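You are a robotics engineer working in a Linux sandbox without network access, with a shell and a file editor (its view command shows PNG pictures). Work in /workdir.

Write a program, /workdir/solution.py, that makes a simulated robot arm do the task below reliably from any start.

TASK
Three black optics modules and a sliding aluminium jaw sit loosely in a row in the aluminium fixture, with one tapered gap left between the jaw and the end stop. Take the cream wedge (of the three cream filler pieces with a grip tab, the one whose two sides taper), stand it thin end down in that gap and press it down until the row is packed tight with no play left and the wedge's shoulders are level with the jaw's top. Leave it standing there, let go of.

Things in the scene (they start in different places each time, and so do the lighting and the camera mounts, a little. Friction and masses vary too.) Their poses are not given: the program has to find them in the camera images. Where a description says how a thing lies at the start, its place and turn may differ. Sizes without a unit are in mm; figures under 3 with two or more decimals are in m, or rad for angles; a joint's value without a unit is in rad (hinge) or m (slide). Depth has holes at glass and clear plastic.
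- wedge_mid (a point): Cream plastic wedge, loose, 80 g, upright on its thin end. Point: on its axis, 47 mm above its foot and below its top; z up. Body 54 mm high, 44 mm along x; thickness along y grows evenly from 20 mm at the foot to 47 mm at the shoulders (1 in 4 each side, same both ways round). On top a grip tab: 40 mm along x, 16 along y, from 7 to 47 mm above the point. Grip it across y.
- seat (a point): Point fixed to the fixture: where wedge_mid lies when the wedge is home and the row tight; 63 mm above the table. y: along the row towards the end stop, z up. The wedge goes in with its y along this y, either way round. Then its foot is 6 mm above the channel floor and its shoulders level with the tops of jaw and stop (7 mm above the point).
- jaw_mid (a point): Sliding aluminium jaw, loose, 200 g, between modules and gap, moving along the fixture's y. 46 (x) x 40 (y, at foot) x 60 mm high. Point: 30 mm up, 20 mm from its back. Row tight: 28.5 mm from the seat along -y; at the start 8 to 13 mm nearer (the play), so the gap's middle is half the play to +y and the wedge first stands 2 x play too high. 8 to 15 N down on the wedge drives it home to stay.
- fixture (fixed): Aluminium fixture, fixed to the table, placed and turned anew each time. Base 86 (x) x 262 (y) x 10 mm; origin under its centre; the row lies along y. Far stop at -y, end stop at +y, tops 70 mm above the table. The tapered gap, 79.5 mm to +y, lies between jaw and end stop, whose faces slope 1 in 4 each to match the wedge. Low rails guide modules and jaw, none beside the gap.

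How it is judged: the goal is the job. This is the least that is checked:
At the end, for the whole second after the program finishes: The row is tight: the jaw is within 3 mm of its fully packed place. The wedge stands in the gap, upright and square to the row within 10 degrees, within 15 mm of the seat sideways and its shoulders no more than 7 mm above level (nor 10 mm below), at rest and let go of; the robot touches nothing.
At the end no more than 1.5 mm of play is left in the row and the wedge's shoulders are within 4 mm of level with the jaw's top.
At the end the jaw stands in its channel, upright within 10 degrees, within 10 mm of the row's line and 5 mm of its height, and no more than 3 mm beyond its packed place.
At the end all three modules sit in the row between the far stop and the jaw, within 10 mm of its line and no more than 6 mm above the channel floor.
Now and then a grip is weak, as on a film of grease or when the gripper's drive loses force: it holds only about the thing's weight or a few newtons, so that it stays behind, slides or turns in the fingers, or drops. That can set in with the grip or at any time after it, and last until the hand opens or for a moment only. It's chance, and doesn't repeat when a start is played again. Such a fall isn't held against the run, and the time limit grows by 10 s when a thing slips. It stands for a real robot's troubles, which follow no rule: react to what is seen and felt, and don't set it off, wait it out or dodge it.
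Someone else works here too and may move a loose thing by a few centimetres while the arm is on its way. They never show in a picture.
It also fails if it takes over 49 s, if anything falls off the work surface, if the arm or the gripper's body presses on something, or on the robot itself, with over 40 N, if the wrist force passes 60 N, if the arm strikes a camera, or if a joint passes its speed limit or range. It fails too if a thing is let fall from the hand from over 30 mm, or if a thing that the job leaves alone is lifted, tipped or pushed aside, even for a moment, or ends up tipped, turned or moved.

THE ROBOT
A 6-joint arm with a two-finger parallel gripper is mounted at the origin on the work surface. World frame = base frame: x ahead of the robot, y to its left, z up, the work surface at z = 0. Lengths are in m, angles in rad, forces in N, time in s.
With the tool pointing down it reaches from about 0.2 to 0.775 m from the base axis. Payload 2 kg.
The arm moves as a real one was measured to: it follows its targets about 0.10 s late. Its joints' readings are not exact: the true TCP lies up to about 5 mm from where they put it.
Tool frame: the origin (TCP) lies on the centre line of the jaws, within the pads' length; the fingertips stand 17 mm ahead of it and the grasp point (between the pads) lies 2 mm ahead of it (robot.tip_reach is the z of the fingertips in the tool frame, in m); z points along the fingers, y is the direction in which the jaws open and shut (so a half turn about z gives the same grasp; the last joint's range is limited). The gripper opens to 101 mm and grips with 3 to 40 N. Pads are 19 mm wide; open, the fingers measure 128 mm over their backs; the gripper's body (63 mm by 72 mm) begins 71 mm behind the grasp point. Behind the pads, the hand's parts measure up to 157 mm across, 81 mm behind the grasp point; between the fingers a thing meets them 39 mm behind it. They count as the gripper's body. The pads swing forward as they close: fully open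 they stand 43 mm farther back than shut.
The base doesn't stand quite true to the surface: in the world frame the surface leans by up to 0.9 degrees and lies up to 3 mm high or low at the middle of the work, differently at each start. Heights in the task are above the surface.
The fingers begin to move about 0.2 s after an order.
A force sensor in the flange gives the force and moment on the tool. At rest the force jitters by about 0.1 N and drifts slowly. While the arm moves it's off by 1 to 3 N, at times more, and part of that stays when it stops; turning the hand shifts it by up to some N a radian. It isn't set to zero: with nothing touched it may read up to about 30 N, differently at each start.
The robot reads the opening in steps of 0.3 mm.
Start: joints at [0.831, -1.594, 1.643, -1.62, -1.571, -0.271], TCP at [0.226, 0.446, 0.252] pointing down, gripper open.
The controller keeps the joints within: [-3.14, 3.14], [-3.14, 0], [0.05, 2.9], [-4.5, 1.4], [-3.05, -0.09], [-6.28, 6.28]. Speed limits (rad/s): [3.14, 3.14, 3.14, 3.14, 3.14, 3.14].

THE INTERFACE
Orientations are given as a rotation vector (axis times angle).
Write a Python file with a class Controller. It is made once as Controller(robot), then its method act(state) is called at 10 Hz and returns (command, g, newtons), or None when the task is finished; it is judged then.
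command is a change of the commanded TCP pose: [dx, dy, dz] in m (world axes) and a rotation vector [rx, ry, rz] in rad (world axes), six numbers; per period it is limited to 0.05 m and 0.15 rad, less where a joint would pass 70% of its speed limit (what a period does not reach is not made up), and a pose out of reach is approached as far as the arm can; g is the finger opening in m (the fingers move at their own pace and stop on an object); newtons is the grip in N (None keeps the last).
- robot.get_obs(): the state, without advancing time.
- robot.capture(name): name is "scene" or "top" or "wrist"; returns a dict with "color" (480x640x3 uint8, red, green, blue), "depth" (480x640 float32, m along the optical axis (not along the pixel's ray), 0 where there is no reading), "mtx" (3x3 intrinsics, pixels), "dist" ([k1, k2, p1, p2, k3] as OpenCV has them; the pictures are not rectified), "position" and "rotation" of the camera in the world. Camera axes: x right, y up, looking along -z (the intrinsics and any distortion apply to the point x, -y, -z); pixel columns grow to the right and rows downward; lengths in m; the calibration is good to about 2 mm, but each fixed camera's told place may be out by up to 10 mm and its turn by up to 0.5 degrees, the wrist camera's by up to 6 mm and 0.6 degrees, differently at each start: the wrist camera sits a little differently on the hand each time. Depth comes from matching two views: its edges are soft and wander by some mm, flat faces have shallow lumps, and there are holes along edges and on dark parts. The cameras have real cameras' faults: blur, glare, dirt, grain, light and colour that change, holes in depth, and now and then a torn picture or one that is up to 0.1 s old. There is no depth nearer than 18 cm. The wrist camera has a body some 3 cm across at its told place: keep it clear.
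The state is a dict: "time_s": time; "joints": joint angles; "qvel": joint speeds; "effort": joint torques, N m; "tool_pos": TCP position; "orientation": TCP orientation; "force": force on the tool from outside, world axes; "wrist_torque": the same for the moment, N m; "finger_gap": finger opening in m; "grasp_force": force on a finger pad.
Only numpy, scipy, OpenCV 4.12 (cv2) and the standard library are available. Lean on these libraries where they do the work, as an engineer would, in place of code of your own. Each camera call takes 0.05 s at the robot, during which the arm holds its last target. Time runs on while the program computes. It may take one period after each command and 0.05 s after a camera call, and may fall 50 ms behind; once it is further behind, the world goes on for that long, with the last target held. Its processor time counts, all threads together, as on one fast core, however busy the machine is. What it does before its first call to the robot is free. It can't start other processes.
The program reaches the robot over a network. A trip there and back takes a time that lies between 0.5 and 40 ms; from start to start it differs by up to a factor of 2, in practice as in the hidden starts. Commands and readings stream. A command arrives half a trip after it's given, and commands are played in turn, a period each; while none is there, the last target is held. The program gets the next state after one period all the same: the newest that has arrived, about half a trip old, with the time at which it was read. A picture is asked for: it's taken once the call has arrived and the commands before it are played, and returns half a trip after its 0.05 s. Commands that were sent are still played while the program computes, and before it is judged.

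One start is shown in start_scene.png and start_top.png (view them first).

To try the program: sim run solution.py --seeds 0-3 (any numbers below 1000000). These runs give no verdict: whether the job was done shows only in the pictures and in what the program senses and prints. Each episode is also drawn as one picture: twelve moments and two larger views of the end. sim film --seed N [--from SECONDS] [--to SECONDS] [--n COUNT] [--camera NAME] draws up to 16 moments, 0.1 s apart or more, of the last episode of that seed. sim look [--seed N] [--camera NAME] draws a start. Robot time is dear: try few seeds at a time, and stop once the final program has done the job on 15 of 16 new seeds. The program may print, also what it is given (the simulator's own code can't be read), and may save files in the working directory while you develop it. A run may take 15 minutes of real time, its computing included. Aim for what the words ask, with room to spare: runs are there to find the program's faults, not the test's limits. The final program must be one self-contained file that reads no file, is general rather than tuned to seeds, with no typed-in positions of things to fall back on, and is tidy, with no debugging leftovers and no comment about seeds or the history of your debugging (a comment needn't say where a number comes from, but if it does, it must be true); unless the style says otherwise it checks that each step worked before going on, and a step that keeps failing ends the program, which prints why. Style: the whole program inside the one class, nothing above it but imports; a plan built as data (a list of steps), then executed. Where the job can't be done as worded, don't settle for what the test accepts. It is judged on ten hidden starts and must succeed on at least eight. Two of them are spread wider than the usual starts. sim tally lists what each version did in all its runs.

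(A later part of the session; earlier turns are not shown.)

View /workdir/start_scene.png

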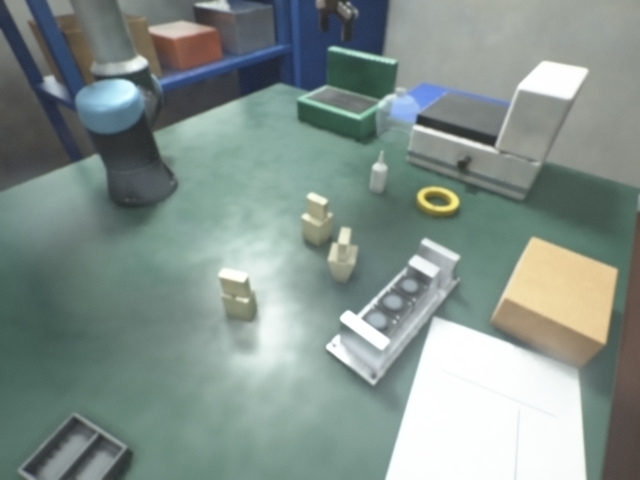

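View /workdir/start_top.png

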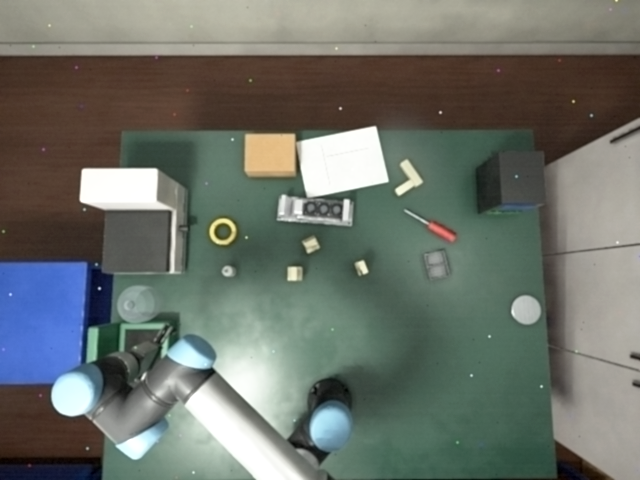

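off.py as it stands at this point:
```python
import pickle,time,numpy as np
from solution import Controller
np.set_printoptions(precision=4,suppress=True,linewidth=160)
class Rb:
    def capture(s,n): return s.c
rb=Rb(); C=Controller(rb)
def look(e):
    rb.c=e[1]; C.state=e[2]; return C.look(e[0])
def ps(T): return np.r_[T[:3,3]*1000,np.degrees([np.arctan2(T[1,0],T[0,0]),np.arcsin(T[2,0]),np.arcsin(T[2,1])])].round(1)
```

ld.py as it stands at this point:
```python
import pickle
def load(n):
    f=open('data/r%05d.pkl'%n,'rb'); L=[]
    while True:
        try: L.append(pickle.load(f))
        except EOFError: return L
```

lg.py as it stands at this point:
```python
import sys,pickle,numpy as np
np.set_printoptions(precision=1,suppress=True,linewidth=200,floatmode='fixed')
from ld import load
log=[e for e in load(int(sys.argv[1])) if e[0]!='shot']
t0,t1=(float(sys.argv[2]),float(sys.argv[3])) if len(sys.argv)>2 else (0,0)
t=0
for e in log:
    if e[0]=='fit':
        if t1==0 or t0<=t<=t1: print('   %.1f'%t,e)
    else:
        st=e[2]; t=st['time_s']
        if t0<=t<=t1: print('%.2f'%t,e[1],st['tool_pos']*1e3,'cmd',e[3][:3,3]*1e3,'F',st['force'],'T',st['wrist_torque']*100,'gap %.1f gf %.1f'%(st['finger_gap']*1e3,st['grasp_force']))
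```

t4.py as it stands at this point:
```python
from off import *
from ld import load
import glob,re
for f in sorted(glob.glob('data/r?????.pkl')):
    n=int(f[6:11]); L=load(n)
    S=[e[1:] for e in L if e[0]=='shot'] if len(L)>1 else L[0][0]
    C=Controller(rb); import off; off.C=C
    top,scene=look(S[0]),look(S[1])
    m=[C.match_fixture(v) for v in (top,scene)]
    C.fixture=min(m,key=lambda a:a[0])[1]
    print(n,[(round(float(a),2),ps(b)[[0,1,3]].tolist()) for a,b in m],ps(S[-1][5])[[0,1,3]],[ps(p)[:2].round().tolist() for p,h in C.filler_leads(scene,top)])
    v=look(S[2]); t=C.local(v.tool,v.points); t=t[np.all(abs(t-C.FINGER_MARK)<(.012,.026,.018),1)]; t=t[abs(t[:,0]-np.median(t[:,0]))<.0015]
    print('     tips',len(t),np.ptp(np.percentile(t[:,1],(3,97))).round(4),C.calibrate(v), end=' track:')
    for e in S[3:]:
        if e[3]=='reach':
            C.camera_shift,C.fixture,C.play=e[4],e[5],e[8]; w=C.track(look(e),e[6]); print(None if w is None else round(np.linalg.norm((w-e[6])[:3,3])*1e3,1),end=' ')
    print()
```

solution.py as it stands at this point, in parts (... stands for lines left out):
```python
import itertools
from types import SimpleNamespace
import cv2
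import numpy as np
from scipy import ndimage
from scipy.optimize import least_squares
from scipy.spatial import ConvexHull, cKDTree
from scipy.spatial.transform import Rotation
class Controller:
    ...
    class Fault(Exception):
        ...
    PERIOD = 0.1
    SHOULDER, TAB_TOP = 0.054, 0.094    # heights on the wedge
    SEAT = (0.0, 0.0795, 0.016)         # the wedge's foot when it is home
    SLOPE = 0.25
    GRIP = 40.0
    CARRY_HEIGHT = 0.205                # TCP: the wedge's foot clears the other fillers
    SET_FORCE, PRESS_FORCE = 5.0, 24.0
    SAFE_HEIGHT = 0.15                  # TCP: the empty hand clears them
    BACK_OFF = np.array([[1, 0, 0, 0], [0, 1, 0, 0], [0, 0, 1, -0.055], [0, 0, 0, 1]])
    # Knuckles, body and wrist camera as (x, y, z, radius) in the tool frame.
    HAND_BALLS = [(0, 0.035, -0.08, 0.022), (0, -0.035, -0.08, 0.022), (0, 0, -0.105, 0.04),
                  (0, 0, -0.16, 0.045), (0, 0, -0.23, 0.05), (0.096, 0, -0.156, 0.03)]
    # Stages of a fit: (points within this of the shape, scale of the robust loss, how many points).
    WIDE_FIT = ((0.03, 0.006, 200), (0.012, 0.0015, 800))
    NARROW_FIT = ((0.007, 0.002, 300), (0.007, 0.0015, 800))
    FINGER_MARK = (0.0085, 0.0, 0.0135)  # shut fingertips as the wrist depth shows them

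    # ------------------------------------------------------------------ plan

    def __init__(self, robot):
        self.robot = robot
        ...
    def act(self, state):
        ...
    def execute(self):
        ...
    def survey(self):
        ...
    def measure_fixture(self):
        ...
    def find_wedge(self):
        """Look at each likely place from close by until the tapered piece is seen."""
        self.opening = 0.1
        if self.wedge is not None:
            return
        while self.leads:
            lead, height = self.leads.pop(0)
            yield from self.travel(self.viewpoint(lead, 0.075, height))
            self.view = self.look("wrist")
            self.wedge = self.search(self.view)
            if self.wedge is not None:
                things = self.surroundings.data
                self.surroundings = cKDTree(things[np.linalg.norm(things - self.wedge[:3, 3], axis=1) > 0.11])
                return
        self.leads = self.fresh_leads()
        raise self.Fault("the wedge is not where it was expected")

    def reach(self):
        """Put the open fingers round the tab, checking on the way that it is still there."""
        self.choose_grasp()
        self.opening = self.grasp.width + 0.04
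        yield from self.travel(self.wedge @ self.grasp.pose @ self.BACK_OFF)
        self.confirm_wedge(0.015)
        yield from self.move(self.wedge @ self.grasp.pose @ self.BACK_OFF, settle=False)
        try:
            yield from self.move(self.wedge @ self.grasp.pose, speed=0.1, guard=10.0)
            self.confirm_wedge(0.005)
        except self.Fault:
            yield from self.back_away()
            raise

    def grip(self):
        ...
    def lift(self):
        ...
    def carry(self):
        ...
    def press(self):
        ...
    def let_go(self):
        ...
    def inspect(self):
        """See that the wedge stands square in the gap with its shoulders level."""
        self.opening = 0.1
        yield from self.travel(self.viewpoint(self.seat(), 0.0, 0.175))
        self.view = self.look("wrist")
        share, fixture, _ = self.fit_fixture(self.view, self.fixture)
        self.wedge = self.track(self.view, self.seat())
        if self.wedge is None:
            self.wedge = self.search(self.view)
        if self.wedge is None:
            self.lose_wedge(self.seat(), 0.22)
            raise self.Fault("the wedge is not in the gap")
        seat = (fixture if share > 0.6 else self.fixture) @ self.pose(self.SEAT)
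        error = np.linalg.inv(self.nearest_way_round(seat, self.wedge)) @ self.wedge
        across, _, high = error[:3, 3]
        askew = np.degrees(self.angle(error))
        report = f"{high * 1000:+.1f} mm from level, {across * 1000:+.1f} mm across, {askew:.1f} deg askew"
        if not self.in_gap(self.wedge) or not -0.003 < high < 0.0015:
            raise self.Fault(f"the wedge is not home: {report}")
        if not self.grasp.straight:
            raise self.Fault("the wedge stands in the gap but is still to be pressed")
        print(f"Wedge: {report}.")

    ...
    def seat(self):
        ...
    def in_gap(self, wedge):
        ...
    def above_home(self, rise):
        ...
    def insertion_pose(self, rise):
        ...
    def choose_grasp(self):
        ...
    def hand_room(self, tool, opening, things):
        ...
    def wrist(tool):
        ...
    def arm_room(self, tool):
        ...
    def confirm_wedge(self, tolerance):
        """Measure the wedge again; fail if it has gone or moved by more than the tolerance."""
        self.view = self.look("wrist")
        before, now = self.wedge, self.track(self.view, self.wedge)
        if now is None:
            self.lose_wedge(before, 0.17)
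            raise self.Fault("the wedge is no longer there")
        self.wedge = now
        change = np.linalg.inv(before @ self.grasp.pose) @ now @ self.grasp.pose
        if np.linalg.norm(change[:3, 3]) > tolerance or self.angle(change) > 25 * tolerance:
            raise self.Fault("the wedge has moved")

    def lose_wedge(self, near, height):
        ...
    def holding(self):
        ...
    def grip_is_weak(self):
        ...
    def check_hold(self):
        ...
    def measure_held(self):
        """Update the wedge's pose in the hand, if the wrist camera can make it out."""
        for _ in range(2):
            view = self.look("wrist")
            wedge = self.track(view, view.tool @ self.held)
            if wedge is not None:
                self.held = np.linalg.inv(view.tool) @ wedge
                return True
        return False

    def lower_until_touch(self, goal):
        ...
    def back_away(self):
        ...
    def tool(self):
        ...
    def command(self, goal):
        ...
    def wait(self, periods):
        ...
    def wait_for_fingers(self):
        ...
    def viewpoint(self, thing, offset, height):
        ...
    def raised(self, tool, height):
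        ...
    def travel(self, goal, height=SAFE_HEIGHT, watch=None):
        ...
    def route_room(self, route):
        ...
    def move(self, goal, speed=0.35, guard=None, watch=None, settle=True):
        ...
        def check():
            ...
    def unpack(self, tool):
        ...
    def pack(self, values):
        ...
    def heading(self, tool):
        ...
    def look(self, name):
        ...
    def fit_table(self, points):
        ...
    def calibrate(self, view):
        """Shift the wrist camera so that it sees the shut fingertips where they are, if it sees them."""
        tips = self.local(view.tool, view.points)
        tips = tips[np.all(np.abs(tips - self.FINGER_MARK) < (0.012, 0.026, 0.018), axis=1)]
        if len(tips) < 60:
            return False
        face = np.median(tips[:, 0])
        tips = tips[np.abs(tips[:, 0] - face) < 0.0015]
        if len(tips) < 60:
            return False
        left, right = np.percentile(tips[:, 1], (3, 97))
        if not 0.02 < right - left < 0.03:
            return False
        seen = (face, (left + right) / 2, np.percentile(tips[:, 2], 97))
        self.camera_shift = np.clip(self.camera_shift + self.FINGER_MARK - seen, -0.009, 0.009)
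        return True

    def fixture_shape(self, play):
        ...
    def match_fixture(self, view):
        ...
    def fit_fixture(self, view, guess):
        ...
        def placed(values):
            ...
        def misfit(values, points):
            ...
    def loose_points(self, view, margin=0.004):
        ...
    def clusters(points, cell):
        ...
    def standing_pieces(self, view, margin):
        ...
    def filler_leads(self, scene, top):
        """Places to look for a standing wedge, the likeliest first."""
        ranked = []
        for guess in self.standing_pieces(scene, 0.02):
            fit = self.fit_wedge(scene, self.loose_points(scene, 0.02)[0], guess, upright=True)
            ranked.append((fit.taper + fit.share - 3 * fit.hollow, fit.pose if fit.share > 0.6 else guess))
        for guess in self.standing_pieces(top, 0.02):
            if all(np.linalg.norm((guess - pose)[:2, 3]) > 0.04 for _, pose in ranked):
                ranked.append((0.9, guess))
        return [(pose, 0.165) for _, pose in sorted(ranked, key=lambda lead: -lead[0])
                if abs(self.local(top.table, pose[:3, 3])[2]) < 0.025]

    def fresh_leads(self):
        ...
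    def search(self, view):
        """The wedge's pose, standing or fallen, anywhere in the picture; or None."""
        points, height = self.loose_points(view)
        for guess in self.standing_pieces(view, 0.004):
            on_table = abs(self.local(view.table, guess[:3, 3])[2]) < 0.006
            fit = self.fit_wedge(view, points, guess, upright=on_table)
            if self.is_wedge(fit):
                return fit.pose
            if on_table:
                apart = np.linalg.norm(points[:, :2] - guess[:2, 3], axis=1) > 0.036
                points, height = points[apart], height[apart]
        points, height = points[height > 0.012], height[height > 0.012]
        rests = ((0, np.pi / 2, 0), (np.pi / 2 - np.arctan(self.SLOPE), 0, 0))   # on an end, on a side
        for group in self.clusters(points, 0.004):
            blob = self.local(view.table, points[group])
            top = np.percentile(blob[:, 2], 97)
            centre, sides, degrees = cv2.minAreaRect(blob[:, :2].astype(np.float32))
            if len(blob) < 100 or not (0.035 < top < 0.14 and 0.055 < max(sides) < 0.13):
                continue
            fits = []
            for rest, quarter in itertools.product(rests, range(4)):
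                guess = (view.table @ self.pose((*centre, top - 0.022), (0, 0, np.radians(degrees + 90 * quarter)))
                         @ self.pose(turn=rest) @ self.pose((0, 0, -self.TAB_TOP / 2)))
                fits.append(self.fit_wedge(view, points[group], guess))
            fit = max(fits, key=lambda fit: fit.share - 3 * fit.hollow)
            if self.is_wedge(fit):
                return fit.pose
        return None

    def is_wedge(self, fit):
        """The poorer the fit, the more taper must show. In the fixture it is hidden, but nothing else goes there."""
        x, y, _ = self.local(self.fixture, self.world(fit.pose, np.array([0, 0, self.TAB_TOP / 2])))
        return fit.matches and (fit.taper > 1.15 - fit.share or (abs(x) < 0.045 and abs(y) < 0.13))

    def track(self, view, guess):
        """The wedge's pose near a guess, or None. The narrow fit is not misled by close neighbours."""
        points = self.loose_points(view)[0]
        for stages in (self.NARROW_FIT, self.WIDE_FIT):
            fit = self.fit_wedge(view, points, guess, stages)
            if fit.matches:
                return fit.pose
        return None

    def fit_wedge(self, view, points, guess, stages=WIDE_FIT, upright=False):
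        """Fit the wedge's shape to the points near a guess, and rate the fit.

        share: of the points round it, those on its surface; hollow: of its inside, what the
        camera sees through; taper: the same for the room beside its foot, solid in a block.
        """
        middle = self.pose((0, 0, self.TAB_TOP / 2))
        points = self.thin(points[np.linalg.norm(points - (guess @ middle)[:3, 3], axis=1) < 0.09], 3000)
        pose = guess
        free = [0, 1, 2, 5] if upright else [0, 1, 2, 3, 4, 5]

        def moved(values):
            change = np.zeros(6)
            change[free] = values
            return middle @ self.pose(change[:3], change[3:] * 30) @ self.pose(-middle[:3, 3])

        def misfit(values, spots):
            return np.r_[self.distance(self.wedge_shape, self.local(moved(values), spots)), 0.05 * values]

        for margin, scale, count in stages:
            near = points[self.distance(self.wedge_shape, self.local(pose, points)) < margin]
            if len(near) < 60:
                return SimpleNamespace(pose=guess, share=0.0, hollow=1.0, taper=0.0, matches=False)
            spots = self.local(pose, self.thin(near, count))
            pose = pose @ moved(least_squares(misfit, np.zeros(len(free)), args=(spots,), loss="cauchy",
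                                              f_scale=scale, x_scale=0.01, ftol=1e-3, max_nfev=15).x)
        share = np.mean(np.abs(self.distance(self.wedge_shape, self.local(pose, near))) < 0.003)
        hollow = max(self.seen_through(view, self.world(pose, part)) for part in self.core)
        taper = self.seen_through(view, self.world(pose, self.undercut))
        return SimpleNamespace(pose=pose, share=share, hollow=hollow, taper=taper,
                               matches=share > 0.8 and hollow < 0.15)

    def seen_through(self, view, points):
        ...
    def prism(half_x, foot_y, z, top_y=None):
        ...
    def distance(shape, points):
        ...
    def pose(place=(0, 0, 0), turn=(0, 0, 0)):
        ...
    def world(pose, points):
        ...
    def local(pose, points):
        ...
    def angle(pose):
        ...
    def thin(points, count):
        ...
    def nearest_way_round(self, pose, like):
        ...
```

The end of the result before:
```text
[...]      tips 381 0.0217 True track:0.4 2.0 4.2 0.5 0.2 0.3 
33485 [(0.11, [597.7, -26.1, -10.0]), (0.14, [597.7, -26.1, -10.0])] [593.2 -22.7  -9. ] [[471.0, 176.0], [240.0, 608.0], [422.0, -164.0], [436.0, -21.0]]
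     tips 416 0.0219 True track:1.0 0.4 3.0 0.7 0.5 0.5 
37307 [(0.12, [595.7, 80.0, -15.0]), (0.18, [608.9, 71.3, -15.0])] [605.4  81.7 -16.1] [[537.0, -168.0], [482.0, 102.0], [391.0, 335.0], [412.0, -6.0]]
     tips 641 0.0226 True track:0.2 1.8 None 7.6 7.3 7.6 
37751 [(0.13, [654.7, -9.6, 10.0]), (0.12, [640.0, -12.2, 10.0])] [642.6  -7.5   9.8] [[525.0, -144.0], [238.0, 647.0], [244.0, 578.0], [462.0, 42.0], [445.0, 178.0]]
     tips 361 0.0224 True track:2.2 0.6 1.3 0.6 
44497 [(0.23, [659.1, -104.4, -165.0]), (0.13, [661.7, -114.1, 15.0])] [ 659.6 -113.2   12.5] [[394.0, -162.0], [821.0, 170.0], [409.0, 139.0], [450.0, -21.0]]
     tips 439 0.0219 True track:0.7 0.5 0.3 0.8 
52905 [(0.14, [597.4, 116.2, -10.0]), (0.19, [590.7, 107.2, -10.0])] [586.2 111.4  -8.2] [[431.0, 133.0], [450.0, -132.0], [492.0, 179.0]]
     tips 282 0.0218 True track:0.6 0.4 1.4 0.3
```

```bash
cd /workdir; python3 - <<'E'
s=open('solution.py').read()
def rep(a,b,n=1):
    global s
    assert s.count(a)>=1,a
    s=s.replace(a,b)
rep("((0.007, 0.002, 300), (0.007, 0.0015, 800))","((0.011, 0.002, 300), (0.007, 0.0015, 800))")
rep("0.02 < right - left < 0.03","0.019 < right - left < 0.026")
rep('''        return [(pose, 0.165) for _, pose in sorted(ranked, key=lambda lead: -lead[0])
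                if abs(self.local(top.table, pose[:3, 3])[2]) < 0.025]''','''        ranked.sort(key=lambda lead: np.linalg.norm((lead[1] - self.fixture)[:2, 3]) - lead[0])
        return [(pose, 0.165) for _, pose in ranked if abs(self.local(top.table, pose[:3, 3])[2]) < 0.025]''')
rep("the likeliest first.","the best fitting and nearest to the fixture first.")
rep('''            self.view = self.look("wrist")
            self.wedge = self.search(self.view)
            if self.wedge is not None:
                things = self.surroundings.data
                self.surroundings = cKDTree(things[np.linalg.norm(things - self.wedge[:3, 3], axis=1) > 0.11])
                return
''','''            for _ in range(2):
                self.view = self.look("wrist")
                self.wedge = self.search(self.view)
                if self.wedge is not None:
                    return
''')
rep('''        self.choose_grasp()
''','''        things = self.surroundings.data
        self.surroundings = cKDTree(things[np.linalg.norm(things - self.wedge[:3, 3], axis=1) > 0.11])
        self.choose_grasp()
''') if False else None
rep('''                if self.wedge is not None:
                    return
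''','''                if self.wedge is not None:
                    if self.grasp is None:      # the wedge itself is nothing to keep clear of
                        things = self.surroundings.data
                        self.surroundings = cKDTree(things[np.hypot(*(things[:, :2] - self.wedge[:2, 3]).T) > 0.06])
                    return
''')
open('solution.py','w').write(s)
E
OMP_NUM_THREADS=1 python3 t4.py | cut -c1-220
cat > inj3.py <<'E'

class Controller(Controller):
    done=False; n=0
    def hook(s,out):
        if out is None: return out
        if s.step=='lift' and not s.done:
            s.n+=1
            return out[0],0.0175,out[2]
        if s.n and s.step!='lift': s.done=True
        return out
E
(cat solution.py devtail.py inj2.py; echo "MODE=0.16") > dev.py; sim run dev.py --seeds 11
(cat solution.py devtail.py inj2.py; echo "MODE=0.10") > dev.py; sim run dev.py --seeds 15-16
cat solution.py devtail.py inj3.py > dev.py; sim run dev.py --seeds 17
```

```text
1517 [(0.11, [657.6, 141.1, -10.0]), (0.15, [660.8, 130.4, -10.0])] [651.  137.8 -11.2] [[426.0, 63.0], [439.0, 191.0], [239.0, 631.0], [417.0, -136.0]]
     tips 261 0.0214 True track:0.8 0.2 5.8 0.3 0.4 0.4 
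18354 [(0.14, [635.7, -60.1, -15.0]), (0.15, [637.7, -58.5, -10.0])] [630.4 -56.9 -11.8] [[532.0, 56.0], [459.0, -166.0], [242.0, 574.0], [245.0, 627.0], [442.0, -33.0]]
     tips 667 0.0225 True track:0.5 1.1 
26813 [(0.13, [625.2, -14.8, 10.0]), (0.13, [635.1, -13.1, 10.0])] [619.4  -8.3   9.9] [[469.0, 27.0], [418.0, -54.0], [239.0, 595.0], [242.0, 641.0], [497.0, -135.0]]
     tips 381 0.0217 True track:0.4 2.0 4.2 0.5 0.2 0.3 
33485 [(0.11, [597.7, -26.1, -10.0]), (0.14, [597.7, -26.1, -10.0])] [593.2 -22.7  -9. ] [[471.0, 176.0], [422.0, -164.0], [240.0, 608.0], [436.0, -21.0]]
     tips 416 0.0219 True track:1.0 0.4 3.0 0.7 0.5 0.5 
37307 [(0.12, [595.7, 80.0, -15.0]), (0.18, [608.9, 71.3, -15.0])] [605.4  81.7 -16.1] [[537.0, -168.0], [482.0, 102.0], [391.0, 335.0], [412.0, -6.0]]
     tips 641 0.0226 True track:0.2 1.8 None None None None 
37751 [(0.13, [654.7, -9.6, 10.0]), (0.12, [640.0, -12.2, 10.0])] [642.6  -7.5   9.8] [[525.0, -144.0], [462.0, 42.0], [244.0, 578.0], [238.0, 647.0], [445.0, 178.0]]
     tips 361 0.0224 True track:2.2 0.6 1.3 0.6 
44497 [(0.23, [659.1, -104.4, -165.0]), (0.13, [661.7, -114.1, 15.0])] [ 659.6 -113.2   12.5] [[394.0, -162.0], [821.0, 170.0], [409.0, 139.0], [450.0, -21.0]]
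     tips 439 0.0219 True track:0.7 0.5 0.3 0.8 
52905 [(0.14, [597.4, 116.2, -10.0]), (0.19, [590.7, 107.2, -10.0])] [586.2 111.4  -8.2] [[431.0, 133.0], [450.0, -132.0], [492.0, 179.0]]
     tips 282 0.0218 True track:0.6 0.4 1.4 0.3 
seed 11: ran (37.86 s, 0.97 s of it while the program computed)
  peaks (forces smoothed over 0.04 s; joint_speed as a share of its limit): {'wrist_N': 2.84, 'joint_speed': 0.54}
  printed:
    data/r54305.pkl
    fix [605.5, 81.7, -5.8, -16.1, -0.0, -0.7] play 10.1 shift [ 4.  -2.5  0.5]
    lift held [0.5, -1.3, -0.1, -0.3, 0.4, 0.1]
    INJECT drop 9.8167
    10.1 s, carry: the wedge has dropped
    14.5 s, reach: the wedge is no longer there
    23.6 s, reach: the wedge is no longer there
    30.1 s, reach: the wedge is no longer there
    36.5 s, reach: the wedge is no longer there
    Giving up: 'reach' failed 4 times.
    gf [34.8 34.8 34.8 35. ]
    survey 0.1, measure fixture 2.9, find wedge 4.7, reach 7.0, grip 7.8, lift 8.4, find wedge 11.0, find wedge 17.6, find wedge 26.8, find wedge 33.2
seed 11 drawn, picture: /workdir/pics/film_18_11.png
1 run
seed 15: ran (34.15 s, 0.57 s of it while the program computed)
  peaks (forces smoothed over 0.04 s; joint_speed as a share of its limit): {'wrist_N': 27.74, 'joint_speed': 0.49}
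  printed:
    data/r22905.pkl
    fix [538.0, -27.1, -6.3, -15.7, -0.9, 0.9] play 8.7 shift [-2.   4.6  4.3]
    lift held [1.0, 0.1, -0.1, 0.1, 0.4, 0.1]
    INJECT drop 9.6
    9.9 s, carry: the wedge has dropped
    grasp 0.04 [ 0.64  0.2   0.03 -0.18  0.32  0.53]
    lift held [-0.9, -0.9, 0.1, 0.8, -1.2, -0.2]
    carry held [-0.5, 0.6, -0.2, 0.4, -1.2, 0.9]
    25.4 s, inspect: the wedge is not home: +17.4 mm from level, -2.0 mm across, 0.9 deg askew
    lift held [0.0, -0.0, 0.0, 0.0, 0.0, 0.0]
    carry held [0.0, -0.0, 0.0, 0.0, 0.0, 0.0]
    Wedge: -0.1 mm from level, -1.5 mm across, 2.0 deg askew.
    32.8 s: the wedge is home.
    gf [34.7 34.7 37.2 38.5]
    survey 0.1, measure fixture 3.2, find wedge 4.7, reach 7.0, grip 7.7, lift 8.3, find wedge 10.8, reach 14.0, grip 14.7, lift 15.3, carry 19.5, press 21.3, let go 22.5, find wedge 25.4, reach 27.4, grip 28.2, lift 28.2, carry 28.2, press 30.9, let go 32.1, inspect 32.8
seed 16: ran (35.43 s, 0.54 s of it while the program computed)
  peaks (forces smoothed over 0.04 s; joint_speed as a share of its limit): {'wrist_N': 24.81, 'joint_speed': 0.33}; upsets: ['wedge was moved 20 mm at 1.5 s']
  printed:
    data/r40889.pkl
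    fix [505.9, -102.4, 1.2, -5.2, -0.6, -0.4] play 8.4 shift [1.7 0.1 4.7]
    lift held [-0.2, 0.6, -0.1, 0.2, -0.0, 0.4]
    INJECT drop 9.5917
    9.9 s, carry: the wedge has dropped
    grasp 0.04 [ 0.4   0.14  0.03 -0.17 -0.5  -0.3 ]
    lift held [-0.2, 0.0, -0.3, -0.4, 0.2, 0.1]
    carry held [2.0, 0.4, -0.1, -0.4, 1.0, 0.6]
    28.6 s, inspect: the wedge stands in the gap but is still to be pressed
    lift held [0.0, -0.0, 0.0, 0.0, 0.0, 0.0]
    carry held [0.0, -0.0, 0.0, 0.0, 0.0, 0.0]
    Wedge: -0.3 mm from level, -1.2 mm across, 0.3 deg askew.
    34.1 s: the wedge is home.
    gf [ 3.8 34.6 37.3 37.4]
    survey 0.1, measure fixture 3.2, find wedge 4.6, reach 7.0, grip 7.7, lift 8.3, find wedge 10.8, reach 15.4, grip 16.1, lift 16.7, carry 21.4, press 24.6, let go 25.8, find wedge 28.6, reach 30.7, grip 31.5, lift 31.5, carry 31.5, press 32.3, let go 33.4, inspect 34.1
seed 15 drawn, picture: /workdir/pics/film_20_15.png
seed 16 drawn, picture: /workdir/pics/film_20_16.png
2 run
seed 17: ran (27.91 s, 0.22 s of it while the program computed)
  peaks (forces smoothed over 0.04 s; joint_speed as a share of its limit): {'wrist_N': 21.26, 'joint_speed': 0.46}
  printed:
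    data/r36194.pkl
    fix [700.8, -76.6, -2.4, -4.9, -0.0, 0.5] play 10.7 shift [-5.1  0.2  3.6]
    11.3 s, lift: the grip does not hold the wedge
    lift held [0.1, -0.8, -0.2, 0.0, 0.0, 0.2]
    carry held [0.3, -0.8, -0.2, -0.6, 0.2, 0.2]
    Wedge: -0.1 mm from level, +0.5 mm across, 1.0 deg askew.
    26.6 s: the wedge is home.
    gf [ 0.   0.  34.7 37.3]
    survey 0.1, measure fixture 3.6, find wedge 5.2, reach 7.6, grip 8.4, find wedge 12.2, reach 14.5, grip 15.2, lift 15.8, carry 19.6, press 24.6, let go 25.9, inspect 26.6
seed 17 drawn, picture: /workdir/pics/film_21_17.png
1 run
```

```bash
cd /workdir; cat > t5.py <<'E'
from off import *
from ld import load
for n in (37307,54305):
  for e in [e[1:] for e in load(n) if e[0]=='shot' and e[4]=='reach'][2:]:
    C.camera_shift,C.fixture,C.play=e[4],e[5],e[8]; v=look(e); P=C.loose_points(v)[0]; print(n,ps(e[6]),C.unpack(v.tool).round(2), 'table',ps(v.table))
    for st in (((.007,.002,300),(.007,.0015,800)),((.005,.002,300),(.005,.0015,400),(.005,.001,800)),C.NARROW_FIT):
        r=C.fit_wedge(v,P,e[6],st); print('    ',ps(r.pose),'%.2f %.2f'%(r.share,r.hollow))
L=[e for e in load(40889) if e[0]=='st']
print([(round(e[2]['time_s'],1),e[1],round(e[2]['grasp_force'],1)) for e in L if e[1] in('lift','carry','press') and e[2]['grasp_force']<30])
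E
python3 t5.py
```

```text
37307 [ 524.7   72.1    3.4 -176.     0.2   76.5] [ 0.52  0.18  0.06 -0.72 -0.05  1.64] table [ 0.   0.  -7.6  0.   0.4 -0.4]
     [ 515.9   69.8    6.4 -174.    17.8   66.9] 0.84 0.27
     [ 520.8   70.     5.5 -173.5   11.7   71.5] 0.92 0.06
     [ 514.1   69.5    7.9 -175.6   17.4   67.8] 0.80 0.26
37307 [ 524.9   71.9    3.2 -176.     0.2   76.5] [ 0.52  0.18  0.06 -0.72 -0.05  1.64] table [ 0.   0.  -7.5  0.   0.4 -0.4]
     [ 518.6   69.6    6.7 -174.8   13.1   71.1] 0.89 0.08
     [ 522.6   70.2    4.7 -174.4    7.2   74.1] 0.93 0.00
     [ 515.4   69.4    7.7 -175.4   15.    69.8] 0.83 0.25
37307 [ 525.1   72.     3.4 -175.8   -0.1   76.6] [ 0.52  0.18  0.06 -0.72 -0.05  1.64] table [ 0.   0.  -7.5  0.   0.4 -0.4]
     [ 518.7   69.8    6.  -174.5   12.9   70.8] 0.90 0.10
     [ 521.6   70.1    5.1 -175.1    6.2   74.8] 0.95 0.01
     [ 515.6   69.7    6.7 -174.3   16.7   68. ] 0.82 0.22
37307 [ 525.1   71.8    3.2 -175.8    0.1   76.5] [ 0.52  0.18  0.06 -0.72 -0.05  1.64] table [ 0.   0.  -7.7  0.   0.4 -0.5]
     [ 518.5   69.7    6.2 -174.2   13.8   70.2] 0.90 0.12
     [ 520.7   69.7    6.1 -174.    11.1   72.3] 0.94 0.05
     [ 515.8   69.5    7.  -174.6   16.2   68.5] 0.84 0.22
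54305 [ 530.2   74.6    3.1 -171.5    0.2   76.5] [ 0.51  0.19  0.06 -0.72 -0.1   1.72] table [ 0.   0.  -7.8  0.   0.4 -0.4]
     [ 525.7   73.1    4.6 -170.4    9.    72.8] 0.87 0.12
     [ 527.8   73.     5.4 -169.9    7.3   74.2] 0.92 0.02
     [ 517.1   73.3    4.2 -172.1   16.2   66.9] 0.82 0.22
54305 [ 530.5   75.6    3.5 -171.4    0.1   76.6] [ 0.51  0.19  0.06 -0.72 -0.11  1.72] table [ 0.   0.  -7.7  0.   0.4 -0.4]
     [ 523.9   73.3    3.4 -171.     8.9   72.4] 0.86 0.14
     [ 527.5   73.4    3.8 -170.5    5.5   74.5] 0.93 0.06
     [ 521.6   73.2    4.  -171.3   11.6   70.5] 0.83 0.14
54305 [ 521.6   73.2    4.  -171.3   11.6   70.5] [ 0.51  0.15  0.03 -0.71  0.06  1.79] table [ 0.   0.  -8.4  0.   0.4 -0.3]
     [ 517.2   76.6   -1.2 -166.3   17.4   60.4] 0.77 0.40
     [ 518.5   77.4   -2.2 -165.9   16.6   60.1] 0.81 0.39
     [ 510.    75.6    0.9 -167.7   21.1   58.3] 0.70 0.49
54305 [ 530.5   75.     3.1 -171.6   -0.3   76.5] [ 0.51  0.19  0.06 -0.72 -0.11  1.71] table [ 0.   0.  -7.8  0.   0.4 -0.4]
     [ 524.4   73.     4.8 -170.6    9.9   72.2] 0.86 0.13
     [ 528.5   73.2    4.7 -170.2    4.5   75.5] 0.92 0.06
     [ 519.7   73.1    4.2 -171.    15.4   67.8] 0.81 0.23
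54305 [ 530.6   75.6    3.5 -171.3    0.    76.6] [ 0.51  0.19  0.06 -0.72 -0.11  1.72] table [ 0.   0.  -7.8  0.   0.4 -0.4]
     [ 525.6   73.3    4.  -171.2    7.6   73.3] 0.88 0.12
     [ 528.8   73.1    5.3 -170.9    4.5   75.6] 0.92 0.02
     [ 517.5   73.1    4.3 -172.    15.5   67.5] 0.81 0.28
[(31.6, 'press', 6.4), (31.7, 'press', 3.8), (31.8, 'press', 3.8), (31.9, 'press', 3.8), (32.0, 'press', 3.8), (32.1, 'press', 4.5), (32.2, 'press', 5.6)]
```

```bash
cd /workdir; python3 - <<'E'
s=open('solution.py').read()
def rep(a,b,n=1):
    global s
    assert s.count(a)>=1,a
    s=s.replace(a,b)
def between(a,b,new):
    global s
    i=s.index(a); j=s.index(b,i); s=s[:i]+new+s[j:]
rep("((0.011, 0.002, 300), (0.007, 0.0015, 800))","((0.007, 0.002, 300), (0.005, 0.001, 800))")
between("    def track(self","        \"\"\"Fit the wedge's shape",'''    def track(self, view, guess, resting=False):
        """The wedge's pose near a guess, or None. The narrow fit is not misled by close neighbours."""
        points = self.loose_points(view)[0]
        for stages, may_tilt in ((self.NARROW_FIT, not resting), (self.WIDE_FIT, True)):
            fit = self.fit_wedge(view, points, guess, stages, may_tilt)
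            if fit.matches:
                return fit.pose
        return None

    def fit_wedge(self, view, points, guess, stages=WIDE_FIT, may_tilt=True):
''')
rep("upright=True","may_tilt=False"); rep("upright=on_table","may_tilt=not on_table")
rep("self.track(self.view, self.wedge)","self.track(self.view, self.wedge, resting=True)")
between("        free = [0, 1, 2, 5]","        def misfit(values, spots)",'''        axes = np.eye(3) if may_tilt else (view.table[:3, 2] @ guess[:3, :3])[None]

        def moved(values):
            return middle @ self.pose(values[:3], 30 * values[3:] @ axes) @ self.pose(-middle[:3, 3])

''')
rep("np.zeros(len(free))","np.zeros(3 + len(axes))")
open('solution.py','w').write(s)
E
cat > t5.py <<'E'
from off import *
from ld import load
import glob
for f in sorted(glob.glob('data/r?????.pkl')):
  n=int(f[6:11]); L=load(n)
  S=[e[1:] for e in L if e[0]=='shot'] if len(L)>1 else L[0][0]
  import off; C=off.C=Controller(rb); print(n,end=': ')
  for e in S:
    if e[3] not in('reach','lift','carry'): continue
    C.camera_shift,C.fixture,C.play=e[4],e[5],e[8]; v=look(e); P=C.loose_points(v)[0]
    g=e[6] if e[3]=='reach' else v.tool@e[7]
    r=C.fit_wedge(v,P,g,C.NARROW_FIT,e[3]!='reach'); w=C.fit_wedge(v,P,g); D=np.linalg.inv(g)@r.pose
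    tab=np.array([0,0,.075])
    print('%s[%.1f %.1fd %.2f %.2f|%.1f]'%(e[3][0],np.linalg.norm(C.world(D,tab)-tab)*1e3,np.degrees(C.angle(D)),r.share,r.hollow,np.linalg.norm(C.world(r.pose,tab)-C.world(w.pose,tab))*1e3),end=' ')
  print()
# sensitivity: start the tracker from displaced guesses
e=[e[1:] for e in load(36194) if e[0]=='shot' and e[4]=='reach'][0]
c=[e[1:] for e in load(36194) if e[0]=='shot' and e[4]=='carry'][0]
rng=np.random.default_rng(0)
C.camera_shift,C.fixture,C.play=e[4],e[5],e[8]; v=look(e); w0=C.track(v,e[6]); o=[]
for i in range(30):
    w=C.track(v,w0@C.pose((*rng.uniform(-.025,.025,2),0),(0,0,rng.uniform(-.3,.3))),True)
    o.append(None if w is None else round(float(np.linalg.norm((w-w0)[:3,3])*1e3),1))
print(o)
v=look(c); w0=C.track(v,v.tool@c[7]); o=[]
for i in range(30):
    dz=rng.uniform(0,.028); a=rng.uniform(-.4,.4)
    w=C.track(v,w0@C.pose((0,0,.075),(0,a,0))@C.pose((0,0,dz-.075)))
    o.append(None if w is None else round(float(np.linalg.norm((w-w0)[:3,3])*1e3),1))
print(o)
E
OMP_NUM_THREADS=1 python3 t5.py
```

```text
1517: r[0.7 0.0d 1.00 0.00|0.4] r[0.2 0.8d 1.00 0.00|0.3] l[0.7 0.5d 1.00 0.00|0.0] r[6.0 0.2d 1.00 0.00|0.1] r[0.6 0.2d 1.00 0.00|0.2] l[0.2 0.4d 1.00 0.00|0.1] c[0.3 0.3d 1.00 0.00|0.0] r[0.3 0.9d 1.00 0.00|1.8] r[0.5 1.2d 1.00 0.00|0.1] 
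18354: r[0.4 0.9d 1.00 0.00|0.1] r[1.1 0.1d 1.00 0.00|0.9] l[0.2 0.6d 1.00 0.00|0.2] c[0.3 0.4d 1.00 0.00|0.6] 
22905: r[1.5 0.7d 1.00 0.00|0.2] r[1.9 0.6d 1.00 0.00|0.1] l[0.6 0.3d 1.00 0.00|0.5] r[1.5 0.2d 1.00 0.00|0.0] r[0.6 0.1d 1.00 0.00|0.3] l[0.9 1.5d 1.00 0.00|0.0] c[0.4 1.2d 1.00 0.00|0.0] r[0.4 0.3d 1.00 0.00|0.0] r[0.8 0.5d 1.00 0.00|1.6] 
26813: r[0.3 2.2d 1.00 0.00|0.4] r[1.8 0.5d 1.00 0.00|2.4] l[0.8 0.3d 1.00 0.00|0.2] r[4.6 0.5d 1.00 0.00|0.1] r[0.3 0.3d 1.00 0.00|1.5] l[0.6 0.7d 1.00 0.00|0.5] c[0.7 0.3d 1.00 0.00|1.5] r[0.5 0.4d 1.00 0.00|0.1] r[0.3 1.0d 1.00 0.00|0.1] 
33485: r[0.9 0.8d 1.00 0.00|1.2] r[0.4 0.1d 1.00 0.00|0.1] l[0.9 0.3d 1.00 0.00|0.1] r[2.9 0.7d 1.00 0.00|0.9] r[1.0 0.0d 1.00 0.00|1.5] l[0.5 0.1d 1.00 0.00|1.3] c[1.0 0.1d 1.00 0.00|1.8] r[0.2 0.8d 1.00 0.00|0.2] r[0.5 0.6d 1.00 0.00|0.1] 
36194: r[0.5 0.5d 1.00 0.00|0.0] r[0.2 0.0d 1.00 0.00|0.1] l[2.5 2.4d 0.75 0.26|1.2] l[1.8 1.2d 0.76 0.25|0.4] r[1.8 0.6d 1.00 0.00|0.0] r[0.2 0.3d 1.00 0.00|0.1] l[1.2 0.2d 1.00 0.00|0.2] c[0.1 0.6d 1.00 0.00|0.3] 
37307: r[0.3 1.0d 1.00 0.00|0.1] r[2.0 1.0d 1.00 0.00|0.2] l[1.1 0.5d 1.00 0.00|0.2] r[4.6 0.1d 0.90 0.03|22.8] r[2.8 0.1d 0.93 0.00|23.9] r[3.1 0.7d 0.93 0.00|22.4] r[3.0 0.4d 0.93 0.02|25.0] 
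37751: r[2.5 0.5d 1.00 0.00|0.1] r[0.6 0.2d 1.00 0.00|0.4] l[0.6 0.7d 1.00 0.00|0.3] r[0.8 1.1d 1.00 0.00|0.1] r[0.7 0.1d 1.00 0.00|0.4] l[0.7 0.6d 1.00 0.00|2.2] c[1.7 0.9d 1.00 0.00|2.1] 
40889: r[0.9 0.1d 1.00 0.00|2.1] r[1.3 0.3d 1.00 0.00|1.3] l[0.2 0.5d 1.00 0.00|0.2] r[3.2 0.5d 1.00 0.00|1.0] r[1.7 0.1d 1.00 0.00|1.0] l[0.4 1.2d 1.00 0.00|0.1] c[1.3 0.8d 1.00 0.00|0.1] r[1.6 1.1d 1.00 0.00|2.9] r[0.3 0.3d 1.00 0.00|0.3] 
44497: r[1.0 1.2d 1.00 0.00|0.5] r[0.5 0.1d 1.00 0.00|0.1] l[0.6 0.4d 1.00 0.00|0.8] r[0.3 1.3d 1.00 0.00|0.1] r[0.9 0.6d 1.00 0.00|0.6] 
52905: r[0.7 0.2d 1.00 0.00|0.1] r[0.5 0.8d 1.00 0.00|0.1] l[0.4 0.5d 1.00 0.00|0.1] r[1.0 0.3d 1.00 0.00|0.3] r[0.3 0.4d 1.00 0.00|0.0] 
54305: r[0.7 1.7d 1.00 0.00|2.4] r[0.2 1.3d 1.00 0.00|1.3] l[1.5 0.5d 1.00 0.00|1.9] r[2.4 0.5d 0.92 0.00|20.4] r[4.0 0.2d 0.90 0.11|22.4] r[1.7 0.4d 0.80 0.16|15.9] r[2.3 0.3d 0.93 0.00|25.8] r[3.9 0.0d 0.92 0.06|24.1] 
[2.1, 0.0, 0.8, 0.0, 0.0, 0.0, 2.1, 7.1, 0.0, 0.8, 2.1, 0.0, 1.0, 0.3, 2.1, 2.2, 0.5, 2.6, 0.7, 0.3, 2.1, 0.0, 0.0, 3.4, 0.0, 0.8, 1.7, 0.0, 0.8, 0.0]
[None, 0.3, None, 0.4, None, None, None, 0.0, None, 0.0, None, None, None, None, None, None, None, None, None, 0.0, None, None, None, None, None, None, None, None, 0.0, None]
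```

```bash
cd /workdir; python3 - <<'E'
s=open('solution.py').read()
def between(a,b,new):
    global s
    i=s.index(a); j=s.index(b,i); s=s[:i]+new+s[j:]
between("        for stages, may_tilt in","            if fit.matches:\n",'''        attempts = [(guess, self.NARROW_FIT, not resting), (guess, self.WIDE_FIT, True)]
        if not resting:     # it may have slid or turned in the fingers
            for turn, slide in itertools.product((0, 0.35, -0.35), (0.012, 0.024, 0.002)):
                start = guess @ self.pose((0, 0, 0.075), (0, turn, 0)) @ self.pose((0, 0, -0.075 - slide))
                attempts.append((start, self.WIDE_FIT, True))
        for attempt in attempts:
            fit = self.fit_wedge(view, points, *attempt)
''')
open('solution.py','w').write(s)
E
OMP_NUM_THREADS=1 python3 t5.py | tail -2
(cat solution.py devtail.py inj2.py; echo "MODE=0.16") > dev.py; sim run dev.py --seeds 11
```

```text
[2.1, 0.0, 0.8, 0.0, 0.0, 0.0, 2.1, 7.1, 0.0, 0.8, 2.1, 0.0, 1.0, 0.3, 2.1, 2.2, 0.5, 2.6, 0.7, 0.3, 2.1, 0.0, 0.0, 3.4, 0.0, 0.8, 1.7, 0.0, 0.8, 0.0]
[0.2, 0.3, 0.2, 0.4, 0.2, 0.2, 0.2, 0.0, 0.2, 0.0, 0.2, 1.3, 0.2, 1.2, 0.2, 0.2, 0.2, 0.2, 0.2, 0.0, 0.2, 0.2, 0.2, 0.2, 0.2, 0.4, 0.2, 0.2, 0.0, 0.2]
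seed 11: stopped at 15.72 s: the force at the wrist passed 60 N (15.72 s, 0.42 s of it while the program computed)
  peaks (forces smoothed over 0.04 s; joint_speed as a share of its limit): {'wrist_N': 66.07, 'joint_speed': 0.63}
  printed:
    data/r06449.pkl
    fix [605.5, 81.7, -5.9, -16.0, -0.0, -0.7] play 10.4 shift [ 4.  -2.6  0.6]
    grasp 0.016 [ 0.54 -0.16  0.07  0.32 -0.3   0.84]
    lift held [-1.8, -2.2, 0.5, -2.6, -1.7, -0.1]
    INJECT drop 10.4083
    10.7 s, carry: the wedge has dropped
seed 11 drawn, picture: /workdir/pics/film_22_11.png
1 run
```

View /workdir/pics/film_22_11.png

```bash
cd /workdir; python3 lg.py 6449 | cut -c1-120; python3 lg.py 6449 11.5 16 | cut -c1-150
```

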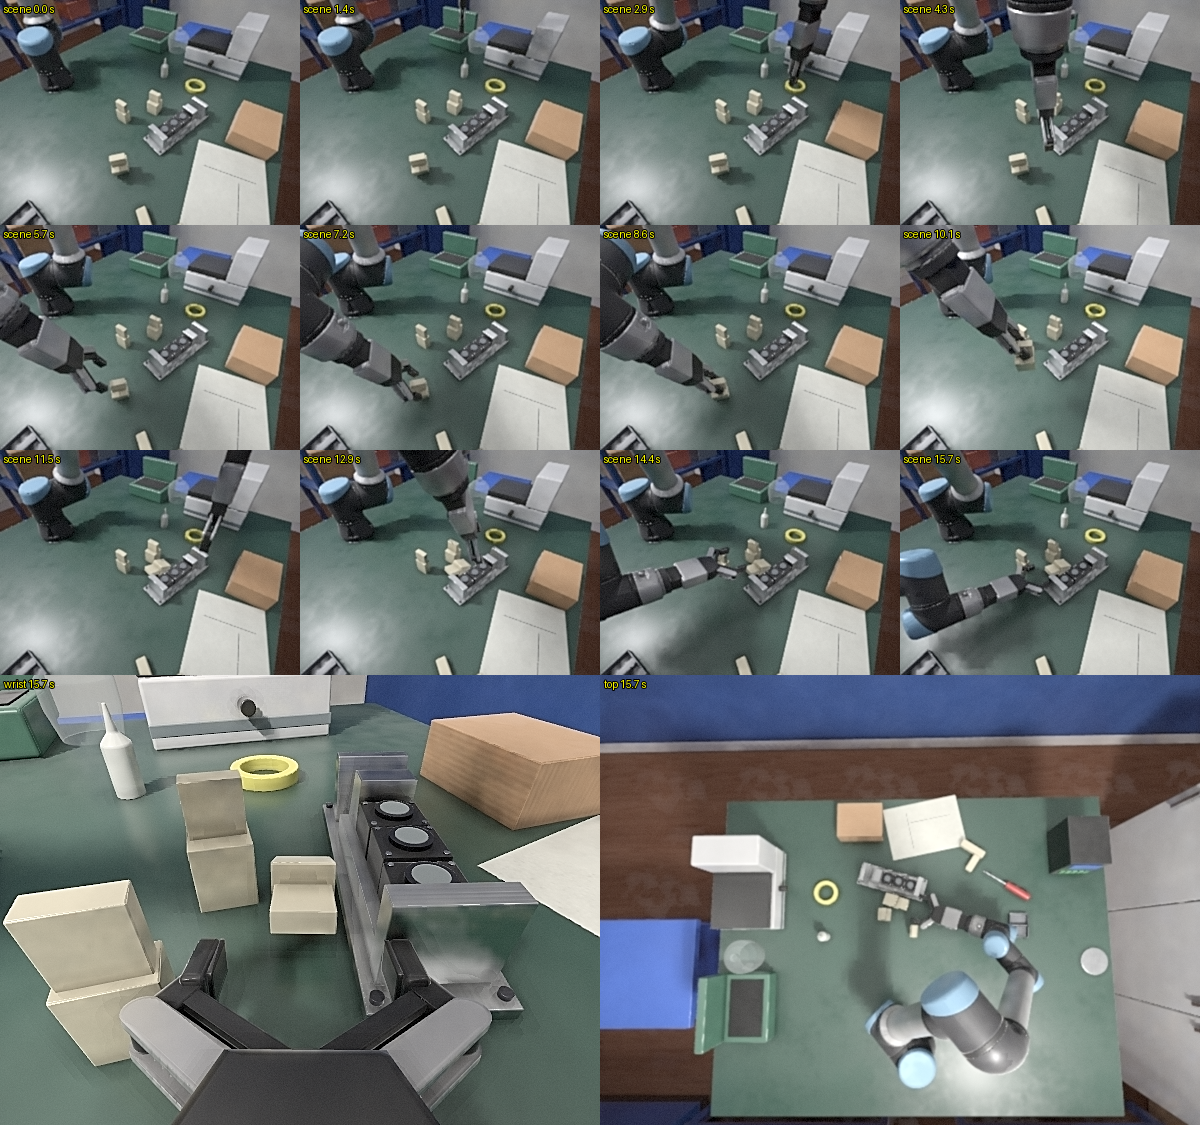

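```text
0.00 survey [225.9 446.1 252.0] cmd [225.9 446.1 252.0] F [-3.6  2.4 -2.9] T [-3.5 -1.8  3.6] gap 100.8 gf 0.0
   0.0 ('fit', 'survey', [411.7, -5.9, -5.2, 174.7, -0.2, 0.4], '0.86 0.80 0.63')
   0.0 ('fit', 'survey', [483.2, 101.7, -5.7, 0.0, 0.1, -0.4], '0.81 0.00 0.00')
   0.0 ('fit', 'survey', [537.9, -167.8, -3.4, 46.8, -0.2, -0.4], '1.00 0.00 0.50')
   4.6 ('fit', 'find wedge', [415.4, -0.6, -7.6, 177.5, -0.4, 0.4], '1.00 0.98 0.87')
   4.6 ('fit', 'find wedge', [542.2, -163.9, -5.5, 46.8, -0.1, -0.6], '1.00 0.00 0.36')
   6.0 ('fit', 'reach', [544.3, -162.3, -5.7, 48.0, -0.1, -0.6], '1.00 0.00 0.00')
   7.5 ('fit', 'reach', [544.3, -162.7, -5.8, 46.3, -0.1, -0.6], '1.00 0.00 0.00')
   8.9 ('fit', 'lift', [544.7, -165.1, 9.8, 45.3, -1.8, -0.7], '1.00 0.00 0.00')
   11.6 ('fit', 'find wedge', [476.8, 109.1, -6.7, 176.6, -0.1, 0.7], '0.95 0.00 0.00')
   11.6 ('fit', 'find wedge', [524.2, 29.9, 8.3, 31.9, -82.9, -5.3], '0.54 0.41 0.24')
   11.6 ('fit', 'find wedge', [566.7, 60.3, 7.8, 88.1, -58.5, -28.6], '0.38 0.41 0.37')
   11.6 ('fit', 'find wedge', [543.2, 105.5, 5.8, -25.5, -66.8, 22.3], '0.52 0.36 0.25')
   11.6 ('fit', 'find wedge', [497.9, 85.5, 11.2, 54.8, -61.4, 27.3], '0.44 0.39 0.38')
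   11.6 ('fit', 'find wedge', [496.5, 84.7, 11.8, 72.2, 32.5, 54.9], '0.39 0.61 0.39')
   11.6 ('fit', 'find wedge', [511.6, 30.9, 19.1, 158.1, -4.2, 82.5], '0.67 0.20 0.67')
   11.6 ('fit', 'find wedge', [548.4, 96.3, -5.9, -106.3, -61.2, 6.8], '0.73 0.35 0.21')
   11.6 ('fit', 'find wedge', [540.7, 109.0, 2.8, -18.6, 0.2, 75.4], '1.00 0.00 0.49')
   15.0 ('fit', 'reach', [544.2, 111.2, 3.5, -18.7, 0.2, 75.4], '1.00 0.00 0.50')
11.51 find wedge [672.8  57.8 219.5] cmd [673.3  57.7 220.0] F [-3.7  3.0 -2.7] T [-5.5 -8.7  5.1] gap 95.3 gf 0.0
11.61 find wedge [673.3  57.6 219.7] cmd [673.3  57.7 220.0] F [-4.6  3.2 -2.9] T [-2.5  0.1  5.6] gap 99.8 gf 0.0
   11.6 ('fit', 'find wedge', [476.8, 109.1, -6.7, 176.6, -0.1, 0.7], '0.95 0.00 0.00')
   11.6 ('fit', 'find wedge', [524.2, 29.9, 8.3, 31.9, -82.9, -5.3], '0.54 0.41 0.24')
   11.6 ('fit', 'find wedge', [566.7, 60.3, 7.8, 88.1, -58.5, -28.6], '0.38 0.41 0.37')
   11.6 ('fit', 'find wedge', [543.2, 105.5, 5.8, -25.5, -66.8, 22.3], '0.52 0.36 0.25')
   11.6 ('fit', 'find wedge', [497.9, 85.5, 11.2, 54.8, -61.4, 27.3], '0.44 0.39 0.38')
   11.6 ('fit', 'find wedge', [496.5, 84.7, 11.8, 72.2, 32.5, 54.9], '0.39 0.61 0.39')
   11.6 ('fit', 'find wedge', [511.6, 30.9, 19.1, 158.1, -4.2, 82.5], '0.67 0.20 0.67')
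   11.6 ('fit', 'find wedge', [548.4, 96.3, -5.9, -106.3, -61.2, 6.8], '0.73 0.35 0.21')
   11.6 ('fit', 'find wedge', [540.7, 109.0, 2.8, -18.6, 0.2, 75.4], '1.00 0.00 0.49')
11.71 reach [673.3  57.7 219.9] cmd [672.2  57.3 219.6] F [-4.6  3.1 -2.8] T [-2.6  1.5  6.3] gap 100.1 gf 0.0
12.00 reach [673.1  57.6 219.9] cmd [669.2  56.1 218.4] F [-4.5  3.5 -2.3] T [-0.1 -0.7  5.7] gap 100.1 gf 0.0
12.10 reach [671.8  57.2 219.3] cmd [664.5  54.2 216.5] F [-4.7  3.8 -2.3] T [ 0.4 -2.7  5.3] gap 100.1 gf 0.0
12.20 reach [668.8  56.1 218.1] cmd [658.2  51.7 213.9] F [-4.2  3.2 -2.6] T [-3.7 -0.6  4.8] gap 93.0 gf 0.0
12.30 reach [664.1  54.1 216.2] cmd [650.5  48.7 210.8] F [-4.4  3.0 -2.9] T [-10.4   1.7   4.7] gap 82.7 gf 0.0
12.40 reach [657.7  51.6 213.6] cmd [641.7  45.2 207.2] F [-4.0  2.7 -2.3] T [-17.5   5.3   3.8] gap 80.1 gf 0.0
12.50 reach [650.1  48.5 210.5] cmd [631.9  41.3 203.2] F [-4.9  1.8 -2.5] T [-28.3   8.2   3.2] gap 80.1 gf 0.0
12.60 reach [641.2  45.0 206.8] cmd [621.3  37.1 199.0] F [-4.5  1.7 -2.1] T [-39.5  11.0   3.4] gap 80.1 gf 0.0
12.70 reach [631.4  41.1 202.8] cmd [610.2  32.7 194.4] F [-4.2  1.6 -3.4] T [-52.9  15.2   2.8] gap 80.1 gf 0.0
12.80 reach [620.7  36.9 198.5] cmd [598.6  28.1 189.8] F [-4.5  1.7 -3.5] T [-64.8  20.3   4.2] gap 80.1 gf 0.0
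12.90 reach [609.4  32.5 193.9] cmd [586.8  23.5 185.0] F [-5.2  1.0 -3.2] T [-77.6  24.0   5.0] gap 80.1 gf 0.0
13.00 reach [597.8  28.0 189.1] cmd [575.1  18.8 180.2] F [-5.5  0.7 -2.9] T [-91.1  26.7   3.0] gap 80.1 gf 0.0
13.10 reach [586.0  23.4 184.3] cmd [563.5  14.2 175.6] F [-5.2 -0.2 -3.1] T [-101.7   32.3    2.7] gap 80.1 gf 0.0
13.20 reach [574.3  18.8 179.5] cmd [552.4   9.8 171.0] F [-4.7  0.5 -4.4] T [-114.4   34.6    1.8] gap 80.1 gf 0.0
13.30 reach [562.7  14.3 174.8] cmd [541.8   5.6 166.8] F [-4.7  0.2 -4.5] T [-126.2   39.2    1.9] gap 80.1 gf 0.0
13.40 reach [551.7   9.9 170.3] cmd [532.0   1.8 162.8] F [-4.2  1.0 -5.2] T [-133.9   40.9    0.8] gap 80.1 gf 0.0
13.50 reach [541.2   5.7 166.1] cmd [523.2  -1.7 159.2] F [-4.6 -0.3 -4.1] T [-141.9   42.4    1.5] gap 80.1 gf 0.0
13.60 reach [531.6   1.8 162.2] cmd [515.5  -4.8 156.1] F [-5.4  0.3 -5.5] T [-148.4   45.2    1.8] gap 80.1 gf 0.0
13.70 reach [523.0  -1.7 158.7] cmd [509.2  -7.3 153.5] F [-4.7  0.4 -5.6] T [-154.2   47.0    0.9] gap 80.1 gf 0.0
13.80 reach [515.5  -4.7 155.7] cmd [504.5  -9.1 151.6] F [-4.8  1.0 -5.5] T [-156.7   48.3    1.5] gap 80.1 gf 0.0
13.90 reach [509.3  -7.2 153.3] cmd [501.5 -10.3 150.4] F [-3.4  0.6 -6.3] T [-159.7   48.9    0.6] gap 80.1 gf 0.0
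14.00 reach [504.7  -9.1 151.5] cmd [500.4 -10.7 150.0] F [-3.7  0.6 -6.1] T [-161.1   49.8    1.5] gap 80.1 gf 0.0
14.10 reach [501.9 -10.2 150.4] cmd [500.4 -10.7 143.7] F [-4.6  0.4 -6.1] T [-163.1   49.6    1.7] gap 80.1 gf 0.0
14.20 reach [500.8 -10.8 148.6] cmd [500.4 -10.7 127.3] F [-4.0  0.1 -5.6] T [-154.7   46.2   -1.3] gap 80.1 gf 0.0
14.30 reach [500.6 -10.9 141.2] cmd [500.4 -10.7 105.0] F [-4.0  0.7 -5.3] T [-145.3   43.4   -2.1] gap 80.1 gf 0.0
14.40 reach [500.7 -11.0 125.4] cmd [500.4 -10.7  80.7] F [-4.0  0.4 -5.0] T [-148.9   44.7   -2.3] gap 80.1 gf 0.0
14.50 reach [500.7 -11.0 103.9] cmd [500.4 -10.7  58.4] F [-3.6 -0.1 -5.6] T [-156.0   47.1   -2.1] gap 80.1 gf 0.0
14.60 reach [500.6 -11.0  80.5] cmd [500.4 -10.7  42.1] F [-3.4  0.8 -6.1] T [-160.2   46.5   -1.1] gap 80.1 gf 0.0
14.70 reach [500.5 -10.8  59.2] cmd [500.4 -10.7  35.7] F [-4.6  2.0 -5.7] T [-166.7   50.8   -1.3] gap 80.1 gf 0.0
14.80 reach [500.4 -10.7  44.0] cmd [500.4 -10.7  35.7] F [-4.3  0.9 -6.8] T [-171.9   52.0   -0.8] gap 80.1 gf 0.0
14.90 reach [500.3 -10.6  37.2] cmd [500.4 -10.7  35.7] F [-4.1  1.3 -6.2] T [-168.5   50.2   -1.7] gap 80.1 gf 0.0
15.00 reach [500.4 -10.7  35.9] cmd [500.4 -10.7  35.7] F [-4.2  0.5 -6.2] T [-160.0   49.5    0.6] gap 80.1 gf 0.0
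   15.0 ('fit', 'reach', [544.2, 111.2, 3.5, -18.7, 0.2, 75.4], '1.00 0.00 0.50')
15.10 reach [500.4 -10.7  35.7] cmd [502.0  -9.5  36.1] F [-4.0  0.8 -5.8] T [-158.7   48.2   -1.0] gap 80.1 gf 0.0
15.25 reach [500.8 -10.5  35.8] cmd [503.5  -8.3  36.4] F [-4.2  0.5 -6.2] T [-159.7   48.8   -0.3] gap 80.1 gf 0.0
15.35 reach [502.1  -9.5  36.1] cmd [504.1  -6.6  36.0] F [-4.4  0.6 -6.2] T [-158.5   48.2   -0.8] gap 80.1 gf 0.0
15.45 reach [503.4  -8.2  36.3] cmd [505.7  -2.0  34.7] F [-4.2 -0.1 -6.1] T [-158.3   46.6   -2.7] gap 80.1 gf 0.0
15.55 reach [504.3  -5.9  35.7] cmd [508.0   4.7  32.8] F [-4.1  0.3 -6.4] T [-159.1   47.4   -0.0] gap 80.1 gf 0.0
15.65 reach [506.0  -1.4  34.5] cmd [510.7  12.7  30.6] F [-3.4  0.5 -5.7] T [-159.1   48.4   -1.1] gap 80.1 gf 0.0
```

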